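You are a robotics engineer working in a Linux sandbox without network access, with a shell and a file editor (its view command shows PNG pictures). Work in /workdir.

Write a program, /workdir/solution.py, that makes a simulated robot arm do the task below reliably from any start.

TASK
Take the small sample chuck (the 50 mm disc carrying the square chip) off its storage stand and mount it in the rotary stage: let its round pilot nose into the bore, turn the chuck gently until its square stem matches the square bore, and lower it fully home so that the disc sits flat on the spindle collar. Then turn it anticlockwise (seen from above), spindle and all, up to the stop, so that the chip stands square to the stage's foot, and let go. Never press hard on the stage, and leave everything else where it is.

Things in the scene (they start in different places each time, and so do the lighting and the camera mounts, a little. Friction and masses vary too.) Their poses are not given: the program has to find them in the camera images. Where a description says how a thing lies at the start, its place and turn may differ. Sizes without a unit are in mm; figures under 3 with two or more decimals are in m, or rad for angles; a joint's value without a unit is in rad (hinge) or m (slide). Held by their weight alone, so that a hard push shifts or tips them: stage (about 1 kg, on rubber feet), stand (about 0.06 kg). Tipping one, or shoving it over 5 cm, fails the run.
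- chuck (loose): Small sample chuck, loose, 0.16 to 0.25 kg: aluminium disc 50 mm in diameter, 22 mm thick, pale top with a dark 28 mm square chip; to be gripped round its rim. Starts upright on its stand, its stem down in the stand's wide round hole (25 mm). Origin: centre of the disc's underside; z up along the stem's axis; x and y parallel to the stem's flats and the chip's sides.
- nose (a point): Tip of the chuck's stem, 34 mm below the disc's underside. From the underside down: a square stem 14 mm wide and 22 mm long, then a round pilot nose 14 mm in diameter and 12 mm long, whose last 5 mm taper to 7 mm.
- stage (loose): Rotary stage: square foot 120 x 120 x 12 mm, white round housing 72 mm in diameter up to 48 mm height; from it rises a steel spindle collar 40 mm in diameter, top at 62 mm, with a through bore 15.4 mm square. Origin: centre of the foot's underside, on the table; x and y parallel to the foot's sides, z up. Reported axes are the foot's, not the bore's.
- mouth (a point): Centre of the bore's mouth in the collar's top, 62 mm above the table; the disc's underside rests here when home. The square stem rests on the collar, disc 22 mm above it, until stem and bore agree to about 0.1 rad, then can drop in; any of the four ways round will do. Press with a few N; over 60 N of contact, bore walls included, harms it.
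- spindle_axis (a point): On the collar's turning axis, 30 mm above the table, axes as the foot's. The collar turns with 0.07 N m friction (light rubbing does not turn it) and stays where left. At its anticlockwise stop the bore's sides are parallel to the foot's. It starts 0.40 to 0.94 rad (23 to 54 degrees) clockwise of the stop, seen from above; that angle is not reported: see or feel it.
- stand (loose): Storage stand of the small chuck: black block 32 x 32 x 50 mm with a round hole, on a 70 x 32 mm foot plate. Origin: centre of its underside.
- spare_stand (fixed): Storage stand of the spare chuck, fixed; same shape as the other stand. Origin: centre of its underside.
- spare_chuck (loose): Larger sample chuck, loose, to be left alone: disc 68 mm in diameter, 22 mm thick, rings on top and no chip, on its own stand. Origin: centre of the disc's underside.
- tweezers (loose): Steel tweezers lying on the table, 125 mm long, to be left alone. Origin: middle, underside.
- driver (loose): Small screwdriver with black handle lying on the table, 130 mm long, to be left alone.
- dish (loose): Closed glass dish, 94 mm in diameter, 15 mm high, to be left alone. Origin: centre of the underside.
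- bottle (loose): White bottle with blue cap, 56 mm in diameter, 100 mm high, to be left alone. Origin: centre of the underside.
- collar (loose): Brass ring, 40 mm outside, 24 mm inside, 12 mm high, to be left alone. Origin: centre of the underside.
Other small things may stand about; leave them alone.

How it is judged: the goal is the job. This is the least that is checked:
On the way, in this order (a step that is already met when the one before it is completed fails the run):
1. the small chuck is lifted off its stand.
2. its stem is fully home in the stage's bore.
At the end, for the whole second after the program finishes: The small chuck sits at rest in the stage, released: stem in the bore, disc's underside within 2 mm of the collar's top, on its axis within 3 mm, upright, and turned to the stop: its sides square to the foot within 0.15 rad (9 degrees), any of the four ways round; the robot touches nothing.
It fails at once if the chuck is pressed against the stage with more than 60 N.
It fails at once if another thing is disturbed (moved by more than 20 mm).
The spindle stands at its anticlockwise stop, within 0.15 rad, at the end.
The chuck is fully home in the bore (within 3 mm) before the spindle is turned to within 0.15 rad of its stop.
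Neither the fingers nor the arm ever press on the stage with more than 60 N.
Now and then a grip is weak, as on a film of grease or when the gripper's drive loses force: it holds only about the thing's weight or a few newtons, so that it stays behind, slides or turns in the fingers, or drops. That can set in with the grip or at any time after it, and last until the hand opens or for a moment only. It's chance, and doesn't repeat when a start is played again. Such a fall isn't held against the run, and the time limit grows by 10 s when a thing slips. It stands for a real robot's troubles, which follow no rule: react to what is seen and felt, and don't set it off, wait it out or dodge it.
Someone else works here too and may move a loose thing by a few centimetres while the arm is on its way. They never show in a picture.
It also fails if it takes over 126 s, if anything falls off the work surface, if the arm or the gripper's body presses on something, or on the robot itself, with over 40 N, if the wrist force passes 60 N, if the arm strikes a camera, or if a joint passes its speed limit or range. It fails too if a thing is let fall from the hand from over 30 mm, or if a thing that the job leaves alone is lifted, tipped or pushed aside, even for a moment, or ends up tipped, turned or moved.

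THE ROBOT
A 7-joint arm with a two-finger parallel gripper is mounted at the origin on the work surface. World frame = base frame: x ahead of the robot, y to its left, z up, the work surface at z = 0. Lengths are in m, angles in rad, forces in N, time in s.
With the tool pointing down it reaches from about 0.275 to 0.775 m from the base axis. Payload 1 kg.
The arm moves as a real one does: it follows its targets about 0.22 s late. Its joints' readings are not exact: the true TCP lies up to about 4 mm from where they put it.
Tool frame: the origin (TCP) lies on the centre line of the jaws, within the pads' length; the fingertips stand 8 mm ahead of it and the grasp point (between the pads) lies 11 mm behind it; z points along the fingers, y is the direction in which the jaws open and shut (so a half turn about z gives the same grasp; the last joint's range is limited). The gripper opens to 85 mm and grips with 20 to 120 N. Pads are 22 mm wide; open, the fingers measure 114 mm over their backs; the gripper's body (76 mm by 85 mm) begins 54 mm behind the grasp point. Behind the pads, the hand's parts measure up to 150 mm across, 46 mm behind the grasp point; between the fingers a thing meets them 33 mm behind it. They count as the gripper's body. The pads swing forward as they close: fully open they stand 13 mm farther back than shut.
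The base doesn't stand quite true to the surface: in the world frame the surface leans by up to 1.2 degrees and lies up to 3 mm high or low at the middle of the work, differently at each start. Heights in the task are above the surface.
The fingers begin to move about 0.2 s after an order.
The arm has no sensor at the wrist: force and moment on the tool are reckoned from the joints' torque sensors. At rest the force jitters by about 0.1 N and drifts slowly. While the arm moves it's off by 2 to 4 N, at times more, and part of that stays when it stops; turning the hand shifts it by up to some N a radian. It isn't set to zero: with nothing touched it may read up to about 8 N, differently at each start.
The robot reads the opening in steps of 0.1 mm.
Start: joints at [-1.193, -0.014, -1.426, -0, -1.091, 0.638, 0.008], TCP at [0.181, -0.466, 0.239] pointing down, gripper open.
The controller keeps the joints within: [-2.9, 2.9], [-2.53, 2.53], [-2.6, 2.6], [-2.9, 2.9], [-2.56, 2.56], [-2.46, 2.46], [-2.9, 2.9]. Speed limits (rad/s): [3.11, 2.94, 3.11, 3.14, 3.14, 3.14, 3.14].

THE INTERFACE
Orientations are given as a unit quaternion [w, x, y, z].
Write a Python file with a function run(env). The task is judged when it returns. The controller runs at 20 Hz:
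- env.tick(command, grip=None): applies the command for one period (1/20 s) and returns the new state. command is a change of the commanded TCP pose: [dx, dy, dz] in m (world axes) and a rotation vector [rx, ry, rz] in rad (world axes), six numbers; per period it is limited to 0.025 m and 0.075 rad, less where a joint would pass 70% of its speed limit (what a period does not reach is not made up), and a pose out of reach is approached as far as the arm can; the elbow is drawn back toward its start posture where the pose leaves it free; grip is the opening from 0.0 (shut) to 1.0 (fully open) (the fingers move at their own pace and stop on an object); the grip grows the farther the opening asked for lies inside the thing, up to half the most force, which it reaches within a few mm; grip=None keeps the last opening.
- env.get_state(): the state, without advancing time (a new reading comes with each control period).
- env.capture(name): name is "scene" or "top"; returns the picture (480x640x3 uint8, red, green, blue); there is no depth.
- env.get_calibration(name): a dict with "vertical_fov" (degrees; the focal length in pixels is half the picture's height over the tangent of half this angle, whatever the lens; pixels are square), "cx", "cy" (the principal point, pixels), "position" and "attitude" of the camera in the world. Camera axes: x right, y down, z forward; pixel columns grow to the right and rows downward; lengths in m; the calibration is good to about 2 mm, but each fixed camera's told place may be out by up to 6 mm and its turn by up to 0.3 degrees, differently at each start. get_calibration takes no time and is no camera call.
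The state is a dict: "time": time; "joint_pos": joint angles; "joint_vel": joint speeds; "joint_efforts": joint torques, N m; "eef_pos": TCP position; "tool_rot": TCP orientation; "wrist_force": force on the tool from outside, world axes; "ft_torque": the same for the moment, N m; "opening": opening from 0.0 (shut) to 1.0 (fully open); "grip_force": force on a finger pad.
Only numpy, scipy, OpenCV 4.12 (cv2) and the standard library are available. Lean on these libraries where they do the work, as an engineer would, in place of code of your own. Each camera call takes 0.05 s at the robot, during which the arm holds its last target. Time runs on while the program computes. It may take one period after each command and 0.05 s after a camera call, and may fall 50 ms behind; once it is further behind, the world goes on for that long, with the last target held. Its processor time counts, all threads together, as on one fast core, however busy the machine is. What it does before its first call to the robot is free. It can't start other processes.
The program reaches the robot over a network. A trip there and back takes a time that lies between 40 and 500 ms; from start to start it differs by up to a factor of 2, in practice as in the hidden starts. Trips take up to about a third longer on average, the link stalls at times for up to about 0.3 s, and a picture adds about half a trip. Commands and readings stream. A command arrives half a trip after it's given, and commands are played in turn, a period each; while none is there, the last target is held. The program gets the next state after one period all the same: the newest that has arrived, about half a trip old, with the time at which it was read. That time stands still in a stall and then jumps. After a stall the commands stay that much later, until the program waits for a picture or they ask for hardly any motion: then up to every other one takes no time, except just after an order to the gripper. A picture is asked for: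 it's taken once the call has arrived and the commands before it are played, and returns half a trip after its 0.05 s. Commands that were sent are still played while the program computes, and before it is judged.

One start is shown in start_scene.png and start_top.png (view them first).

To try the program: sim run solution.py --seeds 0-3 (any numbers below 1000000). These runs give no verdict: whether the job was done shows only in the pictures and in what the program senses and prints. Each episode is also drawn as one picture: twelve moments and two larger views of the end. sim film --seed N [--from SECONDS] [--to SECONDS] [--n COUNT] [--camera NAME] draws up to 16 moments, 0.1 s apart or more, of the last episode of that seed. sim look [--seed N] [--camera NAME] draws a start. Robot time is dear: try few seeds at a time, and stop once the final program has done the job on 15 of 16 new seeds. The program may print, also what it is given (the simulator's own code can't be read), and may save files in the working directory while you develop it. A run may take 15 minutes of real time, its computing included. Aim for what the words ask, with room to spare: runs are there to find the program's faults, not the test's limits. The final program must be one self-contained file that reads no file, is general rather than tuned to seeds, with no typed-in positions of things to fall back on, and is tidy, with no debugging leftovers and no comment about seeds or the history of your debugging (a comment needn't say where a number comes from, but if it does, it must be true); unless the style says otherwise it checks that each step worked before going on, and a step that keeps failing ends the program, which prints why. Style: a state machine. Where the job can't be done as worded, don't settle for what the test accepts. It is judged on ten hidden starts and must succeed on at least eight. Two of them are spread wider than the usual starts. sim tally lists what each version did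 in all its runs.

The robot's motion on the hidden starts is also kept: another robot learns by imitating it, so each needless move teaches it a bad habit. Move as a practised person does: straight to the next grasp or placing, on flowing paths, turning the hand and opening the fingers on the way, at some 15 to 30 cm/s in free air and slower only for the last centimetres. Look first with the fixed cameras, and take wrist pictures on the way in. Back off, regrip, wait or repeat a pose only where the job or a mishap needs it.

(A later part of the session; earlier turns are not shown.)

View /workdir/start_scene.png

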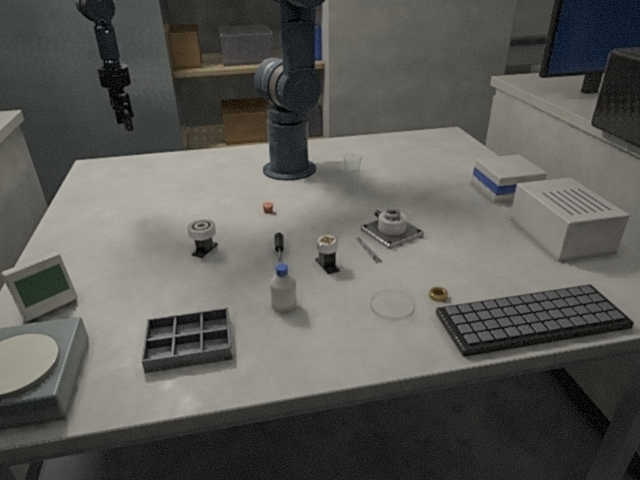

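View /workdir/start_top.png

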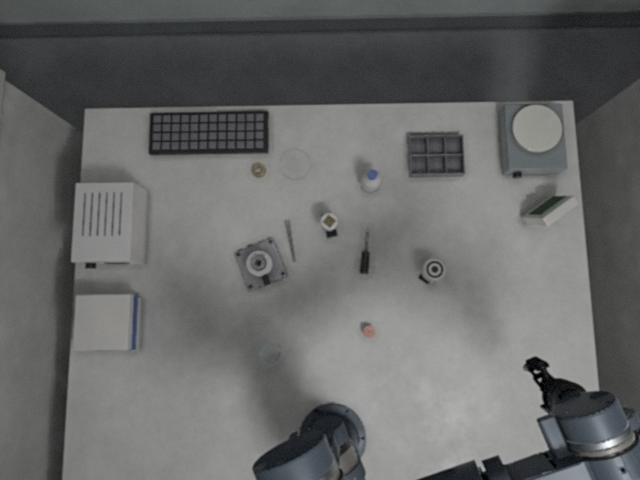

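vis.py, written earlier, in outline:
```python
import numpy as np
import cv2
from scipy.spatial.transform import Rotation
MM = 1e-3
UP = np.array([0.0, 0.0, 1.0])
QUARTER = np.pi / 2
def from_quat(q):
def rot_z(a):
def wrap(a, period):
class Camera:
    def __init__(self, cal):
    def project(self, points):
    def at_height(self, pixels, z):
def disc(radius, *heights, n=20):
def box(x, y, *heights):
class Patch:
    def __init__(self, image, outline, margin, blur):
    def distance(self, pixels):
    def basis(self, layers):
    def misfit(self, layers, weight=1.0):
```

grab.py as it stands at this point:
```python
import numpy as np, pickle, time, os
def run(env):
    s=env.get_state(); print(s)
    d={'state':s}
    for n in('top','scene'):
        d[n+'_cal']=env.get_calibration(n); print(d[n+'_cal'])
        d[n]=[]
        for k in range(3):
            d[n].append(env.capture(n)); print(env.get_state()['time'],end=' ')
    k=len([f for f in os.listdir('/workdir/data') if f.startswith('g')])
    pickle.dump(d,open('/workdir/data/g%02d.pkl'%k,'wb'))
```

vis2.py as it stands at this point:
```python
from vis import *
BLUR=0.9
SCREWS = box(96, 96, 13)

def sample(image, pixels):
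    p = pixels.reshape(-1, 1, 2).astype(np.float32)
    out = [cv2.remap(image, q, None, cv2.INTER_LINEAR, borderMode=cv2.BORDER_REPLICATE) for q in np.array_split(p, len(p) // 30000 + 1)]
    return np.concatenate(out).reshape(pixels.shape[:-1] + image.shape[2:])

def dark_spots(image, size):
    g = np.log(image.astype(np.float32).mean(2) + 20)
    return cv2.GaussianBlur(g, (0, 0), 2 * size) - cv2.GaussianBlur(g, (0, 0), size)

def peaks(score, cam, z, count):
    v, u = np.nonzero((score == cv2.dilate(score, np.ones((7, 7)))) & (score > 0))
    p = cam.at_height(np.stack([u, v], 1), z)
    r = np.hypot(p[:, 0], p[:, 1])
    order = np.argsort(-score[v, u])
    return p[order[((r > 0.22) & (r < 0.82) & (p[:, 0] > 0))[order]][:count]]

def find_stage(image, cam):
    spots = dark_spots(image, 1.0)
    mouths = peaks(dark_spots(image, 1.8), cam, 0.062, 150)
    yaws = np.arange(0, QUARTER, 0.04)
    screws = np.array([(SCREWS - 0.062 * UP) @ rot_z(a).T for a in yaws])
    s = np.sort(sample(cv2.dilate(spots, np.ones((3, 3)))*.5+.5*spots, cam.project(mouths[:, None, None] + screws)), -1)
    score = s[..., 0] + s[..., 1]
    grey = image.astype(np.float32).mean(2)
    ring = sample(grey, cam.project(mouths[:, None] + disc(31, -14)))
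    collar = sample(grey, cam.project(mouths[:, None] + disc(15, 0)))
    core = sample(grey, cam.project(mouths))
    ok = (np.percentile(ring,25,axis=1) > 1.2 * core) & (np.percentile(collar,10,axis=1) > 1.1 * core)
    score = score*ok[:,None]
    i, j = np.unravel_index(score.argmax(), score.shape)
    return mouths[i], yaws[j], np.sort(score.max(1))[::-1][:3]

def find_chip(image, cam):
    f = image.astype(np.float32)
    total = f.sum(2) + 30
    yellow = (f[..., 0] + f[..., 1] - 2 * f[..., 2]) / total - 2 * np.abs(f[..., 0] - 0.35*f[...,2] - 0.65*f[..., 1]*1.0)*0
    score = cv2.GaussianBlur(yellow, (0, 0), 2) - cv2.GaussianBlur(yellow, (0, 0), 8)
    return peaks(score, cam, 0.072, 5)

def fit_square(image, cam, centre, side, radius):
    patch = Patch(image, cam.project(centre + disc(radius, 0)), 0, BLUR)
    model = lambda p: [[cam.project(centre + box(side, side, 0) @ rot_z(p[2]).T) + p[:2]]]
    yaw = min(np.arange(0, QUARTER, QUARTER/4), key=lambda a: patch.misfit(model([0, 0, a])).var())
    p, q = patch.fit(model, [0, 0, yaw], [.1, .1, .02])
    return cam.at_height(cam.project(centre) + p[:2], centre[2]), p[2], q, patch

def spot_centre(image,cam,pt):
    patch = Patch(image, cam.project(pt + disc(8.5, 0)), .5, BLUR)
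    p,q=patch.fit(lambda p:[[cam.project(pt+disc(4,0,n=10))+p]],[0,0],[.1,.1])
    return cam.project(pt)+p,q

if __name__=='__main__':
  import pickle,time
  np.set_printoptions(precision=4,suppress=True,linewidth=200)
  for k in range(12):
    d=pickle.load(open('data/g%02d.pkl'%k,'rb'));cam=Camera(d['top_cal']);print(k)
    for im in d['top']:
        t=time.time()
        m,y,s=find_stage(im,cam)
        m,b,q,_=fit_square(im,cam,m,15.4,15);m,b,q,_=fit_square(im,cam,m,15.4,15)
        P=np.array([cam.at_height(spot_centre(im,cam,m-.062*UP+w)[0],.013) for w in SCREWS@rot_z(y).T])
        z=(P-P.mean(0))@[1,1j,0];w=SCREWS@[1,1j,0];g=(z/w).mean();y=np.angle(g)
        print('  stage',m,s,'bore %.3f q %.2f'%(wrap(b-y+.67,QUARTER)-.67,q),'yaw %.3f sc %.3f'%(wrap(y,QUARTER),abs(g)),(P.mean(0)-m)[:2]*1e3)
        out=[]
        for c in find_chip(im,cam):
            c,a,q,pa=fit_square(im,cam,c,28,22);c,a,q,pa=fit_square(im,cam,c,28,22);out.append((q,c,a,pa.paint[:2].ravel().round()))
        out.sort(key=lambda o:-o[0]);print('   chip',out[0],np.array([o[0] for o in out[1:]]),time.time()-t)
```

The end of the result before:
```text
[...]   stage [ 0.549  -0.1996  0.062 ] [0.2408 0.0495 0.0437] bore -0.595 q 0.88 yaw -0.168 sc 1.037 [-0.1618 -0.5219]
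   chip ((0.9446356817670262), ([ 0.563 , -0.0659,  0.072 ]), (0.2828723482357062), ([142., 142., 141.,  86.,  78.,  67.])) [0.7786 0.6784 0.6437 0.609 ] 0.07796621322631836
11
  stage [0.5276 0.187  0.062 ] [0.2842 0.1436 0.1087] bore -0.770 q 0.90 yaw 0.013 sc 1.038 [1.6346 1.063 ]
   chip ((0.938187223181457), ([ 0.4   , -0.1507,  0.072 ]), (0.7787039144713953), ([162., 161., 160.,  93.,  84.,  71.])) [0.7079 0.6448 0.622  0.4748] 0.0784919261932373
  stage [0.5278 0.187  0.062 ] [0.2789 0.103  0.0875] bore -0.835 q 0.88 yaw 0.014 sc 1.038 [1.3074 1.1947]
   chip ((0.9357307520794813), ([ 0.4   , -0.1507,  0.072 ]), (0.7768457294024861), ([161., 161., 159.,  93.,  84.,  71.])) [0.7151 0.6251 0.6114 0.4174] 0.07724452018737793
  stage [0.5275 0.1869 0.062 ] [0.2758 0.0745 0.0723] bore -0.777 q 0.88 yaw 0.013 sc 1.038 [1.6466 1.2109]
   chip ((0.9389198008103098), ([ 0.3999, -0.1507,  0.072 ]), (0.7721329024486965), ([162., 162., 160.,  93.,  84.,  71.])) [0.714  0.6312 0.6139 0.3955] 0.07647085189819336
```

```bash
cd /workdir; sed -i 's/box(96, 96, 13)/box(100, 100, 13)/' vis2.py; cat > exp1_body.py <<'E'
import pickle,os
def tool(yaw): return rot_z(yaw)@np.diag([1.,-1,-1])
def run(env):
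    log=[];pics=[]
    s=env.get_state();S={'p':s['eef_pos'].copy(),'R':from_quat(s['tool_rot']),'s':s,'tag':''}
    def step(p,R,grip=None):
        s=env.tick(np.r_[p-S['p'],Rotation.from_matrix(R@S['R'].T).as_rotvec()],grip);S.update(p=p,R=R,s=s)
        log.append(dict(s,cp=p,cR=R,tag=S['tag']));return s
    def move(p,R,v=.2,tag=''):
        S['tag']=tag;p0,R0=S['p'],S['R'];w=Rotation.from_matrix(R@R0.T).as_rotvec()
        n=int(max(np.linalg.norm(p-p0)/v,np.linalg.norm(w)/.7,.3)*20*1.5)
        for i in range(1,n+1):
            u=i/n;u=u*u*(3-2*u);step(p0+(p-p0)*u,Rotation.from_rotvec(w*u).as_matrix()@R0)
    def wait(n,grip=None,tag='wait'):
        S['tag']=tag
        for i in range(n):step(S['p'],S['R'],grip)
    def pic(tag,names=('scene','top')):
        for n in names:
            im=env.capture(n);pics.append((tag,n,im,env.get_state(),S['p'],S['R']))
        return im
    cal={n:env.get_calibration(n) for n in('top','scene')};cam=Camera(cal['top']);sc=Camera(cal['scene'])
    im=pic('start')
    m,y,_=find_stage(im,cam);m=fit_square(im,cam,m,15.4,15)[0]
    out=[]
    for c in find_chip(im,cam):
        c,a,q,pa=fit_square(im,cam,c,28,22);c,a,q,pa=fit_square(im,cam,c,28,22);out.append((q,c,a))
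    q,c,a=max(out,key=lambda o:o[0])
    az=lambda p:np.arctan2(*(sc.pos-p)[1::-1])
    R=tool(az(c))
    move(c+UP*.045,R,.25,'go');wait(6);pic('hover')
    move(c-UP*.018,R,.1,'down');wait(6);pic('around',['scene'])
    wait(30,.5,'close');pic('closed',['scene'])
    move(c+UP*.045,R,.1,'lift');wait(10);pic('lifted',['scene'])
    R=tool(az(m)+.5)
    move(m+UP*.055+[0.013,0,0],R,.25,'carry');wait(10);pic('over')
    f0=S['s']['wrist_force'][2];S['tag']='touch'
    for i in range(200):
        s=step(S['p']-UP*.0002,R)
        if s['wrist_force'][2]-f0>6:break
    wait(20,tag='hold');pic('touch',['scene'])
    move(S['p']+UP*.015,R,.05,'up');wait(10)
    R2=tool(az(m)-.5);move(S['p'],R2,tag='turn');wait(10);pic('turned',['scene'])
    S['tag']='slowturn'
    for i in range(40):step(S['p'],rot_z(.01)@S['R'])
    wait(10)
    k=len([f for f in os.listdir('/workdir/data') if f.startswith('e')])
    pickle.dump(dict(cal=cal,log=log,pics=pics,c=c,m=m,a=a,y=y),open('/workdir/data/e%02d.pkl'%k,'wb'))
E
(cat vis.py; sed '/^if __name__/,$d;/^from vis/d' vis2.py; cat exp1_body.py) > exp1.py; sim run exp1.py --seeds 0-1; sim run exp1.py --seeds 4; python3 -c "import matplotlib"
```

```text
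seed 0: ran (30.27 s, 0.08 s of it while the program computed)
  peaks (forces smoothed over 0.04 s; joint_speed as a share of its limit): {'wrist_N': 26.38, 'joint_speed': 0.34}
seed 1: ran (36.96 s, 0.08 s of it while the program computed)
  peaks (forces smoothed over 0.04 s; joint_speed as a share of its limit): {'wrist_N': 24.91, 'joint_speed': 0.28}
seed 0 drawn, picture: /workdir/pics/film_14_0.png
seed 1 drawn, picture: /workdir/pics/film_14_1.png
2 run
seed 4: ran (28.5 s, 0.07 s of it while the program computed)
  peaks (forces smoothed over 0.04 s; joint_speed as a share of its limit): {'wrist_N': 23.07, 'joint_speed': 0.21}
seed 4 drawn, picture: /workdir/pics/film_15_4.png
1 run
Traceback (most recent call last):
  File "<string>", line 1, in <module>
    import matplotlib
ModuleNotFoundError: No module named 'matplotlib'
```

```bash
cd /workdir; cat > plot.py <<'E'
import cv2,numpy as np
def plot(t,rows,fn,tags=None,W=1900,H=230):
    out=[]
    for name,Y in rows:
        Y=np.array(Y,float).reshape(len(t),-1);im=np.full((H,W,3),255,np.uint8);lo,hi=np.nanmin(Y),np.nanmax(Y)+1e-9
        X=60+(t-t[0])/(t[-1]-t[0])*(W-70)
        for v in np.linspace(lo,hi,6):
            y=int(H-10-(v-lo)/(hi-lo)*(H-30));cv2.line(im,(60,y),(W,y),(225,)*3);cv2.putText(im,'%.3g'%v,(0,y+4),0,.4,(0,0,0))
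        for s in range(int(t[0])+1,int(t[-1])+1):
            x=int(60+(s-t[0])/(t[-1]-t[0])*(W-70));cv2.line(im,(x,0),(x,H),(235,)*3);cv2.putText(im,str(s),(x,H-1),0,.35,(0,0,0))
        if tags:
            for i in range(1,len(t)):
                if tags[i]!=tags[i-1]:cv2.line(im,(int(X[i]),0),(int(X[i]),H),(200,150,200));cv2.putText(im,tags[i],(int(X[i]),24),0,.4,(150,0,150))
        for j in range(Y.shape[1]):
            cv2.polylines(im,[np.c_[X,H-10-(Y[:,j]-lo)/(hi-lo)*(H-30)].astype(np.int32)],False,[(0,0,255),(0,160,0),(255,0,0),(0,0,0),(0,160,200),(200,0,200),(200,200,0)][j],1,cv2.LINE_AA)
        cv2.putText(im,name,(70,12),0,.45,(0,0,0));out.append(im)
    cv2.imwrite(fn,cv2.vconcat(out))
E
cat > v3.py <<'E'
import pickle
from vis import *
from plot import plot
rows=[]
for k in range(3):
    d=pickle.load(open('data/e%02d.pkl'%k,'rb'));L=d['log'];g=lambda n:np.array([l[n] for l in L])
    t=np.arange(len(L))*.05
    plot(t,[('F',g('wrist_force')),('T',g('ft_torque')),('pos',g('eef_pos')),('err mm',np.clip((g('eef_pos')-g('cp'))*1e3,-3,3)),('grip',np.c_[g('grip_force'),g('opening')*85]),('q',g('joint_pos'))],'p%d.png'%k,list(g('tag')))
    T=[]
    for tag,n,im,s,p,R in d['pics']:
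        if tag in('lifted',) or (tag=='start' and n=='scene'):continue
        u,v=Camera(d['cal'][n]).project(s['eef_pos']).astype(int);r=45
        im=cv2.copyMakeBorder(im,r,r,r,r,0)
        T.append(cv2.resize(np.clip(im[v:v+2*r,u:u+2*r,::-1]*1.3,0,255).astype(np.uint8),(380,380),interpolation=cv2.INTER_CUBIC))
    T.append(T[0]*0);rows+=[cv2.hconcat(T[:5]),cv2.hconcat(T[5:10])]
    if k==0:
        for l in L:
            if l['tag'] in('hold','close'):print(l['tag'],round(l['time'],2),(l['eef_pos']-l['cp']).round(5)*1e3,l['wrist_force'].round(2),round(l['opening']*85,1),round(l['grip_force'],1))
cv2.imwrite('z.png',cv2.vconcat(rows))
E
python3 v3.py
```

View /workdir/z.png

View /workdir/p0.png

View /workdir/p1.png

View /workdir/pics/film_14_0.png

```text
close 7.74 [ 0.33 -0.23  1.06] [-2.61  0.4  -2.86] 85.0 0.0
close 7.78 [ 0.29 -0.24  0.97] [-2.5   0.53 -3.07] 85.0 0.0
close 7.85 [ 0.22 -0.26  0.85] [-2.5   0.36 -2.84] 85.0 0.0
close 7.9 [ 0.2  -0.27  0.79] [-2.47  0.48 -2.81] 85.0 0.0
close 7.95 [ 0.18 -0.27  0.75] [-2.39  0.45 -2.82] 85.0 0.0
close 8.0 [ 0.16 -0.28  0.72] [-2.44  0.45 -2.75] 85.0 0.0
close 8.04 [ 0.15 -0.28  0.7 ] [-2.45  0.51 -2.77] 85.0 0.0
close 8.09 [ 0.14 -0.28  0.68] [-2.36  0.55 -2.69] 85.0 0.0
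close 8.12 [ 0.13 -0.28  0.67] [-2.39  0.49 -2.76] 85.0 0.0
close 8.17 [ 0.12 -0.28  0.66] [-2.39  0.47 -2.72] 85.0 0.0
close 8.25 [ 0.11 -0.29  0.65] [-2.35  0.38 -2.72] 83.6 0.0
close 8.28 [ 0.11 -0.28  0.64] [-2.46  0.43 -2.73] 79.5 0.0
close 8.33 [ 0.11 -0.29  0.64] [-2.37  0.29 -2.69] 72.9 0.0
close 8.38 [ 0.11 -0.28  0.64] [-2.47  0.51 -2.66] 65.9 0.0
close 8.43 [ 0.11 -0.29  0.64] [-2.46  0.34 -2.62] 58.8 0.0
close 8.5 [ 0.22 -0.33  0.68] [-2.79  4.09 22.18] 48.9 27.8
close 8.55 [ 0.56 -0.31  0.88] [-6.    0.11 23.57] 48.3 61.4
close 8.6 [ 0.56 -0.31  0.88] [-5.84  0.07 23.5 ] 48.3 61.4
close 8.66 [ 0.57 -0.31  0.88] [-5.89  0.08 23.41] 48.3 61.4
close 8.71 [ 0.56 -0.31  0.88] [-5.810e+00  1.000e-02  2.349e+01] 48.3 61.4
close 8.76 [ 0.57 -0.31  0.88] [-5.83  0.14 23.53] 48.3 61.4
close 8.78 [ 0.57 -0.31  0.88] [-5.82  0.13 23.46] 48.3 61.4
close 8.83 [ 0.57 -0.31  0.88] [-5.88  0.04 23.53] 48.3 61.4
close 8.89 [ 0.57 -0.31  0.88] [-5.89  0.09 23.55] 48.3 61.4
close 8.94 [ 0.57 -0.31  0.88] [-5.75  0.04 23.47] 48.3 61.4
close 8.99 [ 0.56 -0.31  0.88] [-5.86  0.11 23.54] 48.3 61.4
close 9.04 [ 0.56 -0.31  0.88] [-5.85  0.1  23.52] 48.3 61.4
close 9.1 [ 0.57 -0.31  0.88] [-5.87  0.17 23.51] 48.3 61.4
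close 9.15 [ 0.56 -0.31  0.88] [-5.86  0.03 23.48] 48.3 61.4
close 9.2 [ 0.57 -0.32  0.88] [-5.87  0.06 23.47] 48.3 61.4
hold 20.53 [ 0.5  -0.46  3.33] [-6.23 -2.53  6.35] 48.3 62.9
hold 20.57 [ 0.52 -0.46  3.31] [-6.48 -2.36  7.39] 48.3 63.0
hold 20.62 [ 0.53 -0.46  3.28] [-6.6  -2.08  8.08] 48.3 63.1
hold 20.67 [ 0.55 -0.47  3.26] [-6.73 -1.84  8.87] 48.3 63.2
hold 20.73 [ 0.57 -0.47  3.23] [-7.02 -1.53 10.09] 48.3 63.3
hold 20.77 [ 0.59 -0.48  3.2 ] [-7.2  -1.39 11.14] 48.3 63.4
hold 20.82 [ 0.6  -0.49  3.18] [-7.41 -1.31 12.22] 48.3 63.5
hold 20.88 [ 0.65 -0.51  3.16] [-7.49 -1.46 12.84] 48.3 63.6
hold 20.93 [ 0.68 -0.51  3.14] [-7.82 -1.13 13.17] 48.3 63.6
hold 20.98 [ 0.69 -0.51  3.13] [-7.86 -1.05 13.56] 48.3 63.7
hold 21.02 [ 0.69 -0.51  3.12] [-7.99 -0.89 13.87] 48.3 63.7
hold 21.06 [ 0.76 -0.54  3.13] [-8.   -1.33 13.7 ] 48.3 63.7
hold 21.1 [ 0.77 -0.55  3.12] [-8.06 -1.29 13.9 ] 48.3 63.7
hold 21.18 [ 0.77 -0.54  3.12] [-8.08 -1.37 13.93] 48.3 63.7
hold 21.23 [ 0.77 -0.55  3.12] [-7.88 -1.45 13.82] 48.3 63.7
hold 21.27 [ 0.76 -0.54  3.11] [-7.96 -1.31 13.93] 48.3 63.7
hold 21.33 [ 0.77 -0.54  3.12] [-7.84 -1.38 13.9 ] 48.3 63.7
hold 21.38 [ 0.76 -0.55  3.12] [-8.01 -1.33 13.82] 48.3 63.7
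hold 21.41 [ 0.77 -0.55  3.12] [-8.12 -1.21 14.  ] 48.3 63.7
hold 21.43 [ 0.77 -0.54  3.12] [-7.92 -1.29 13.91] 48.3 63.7
```

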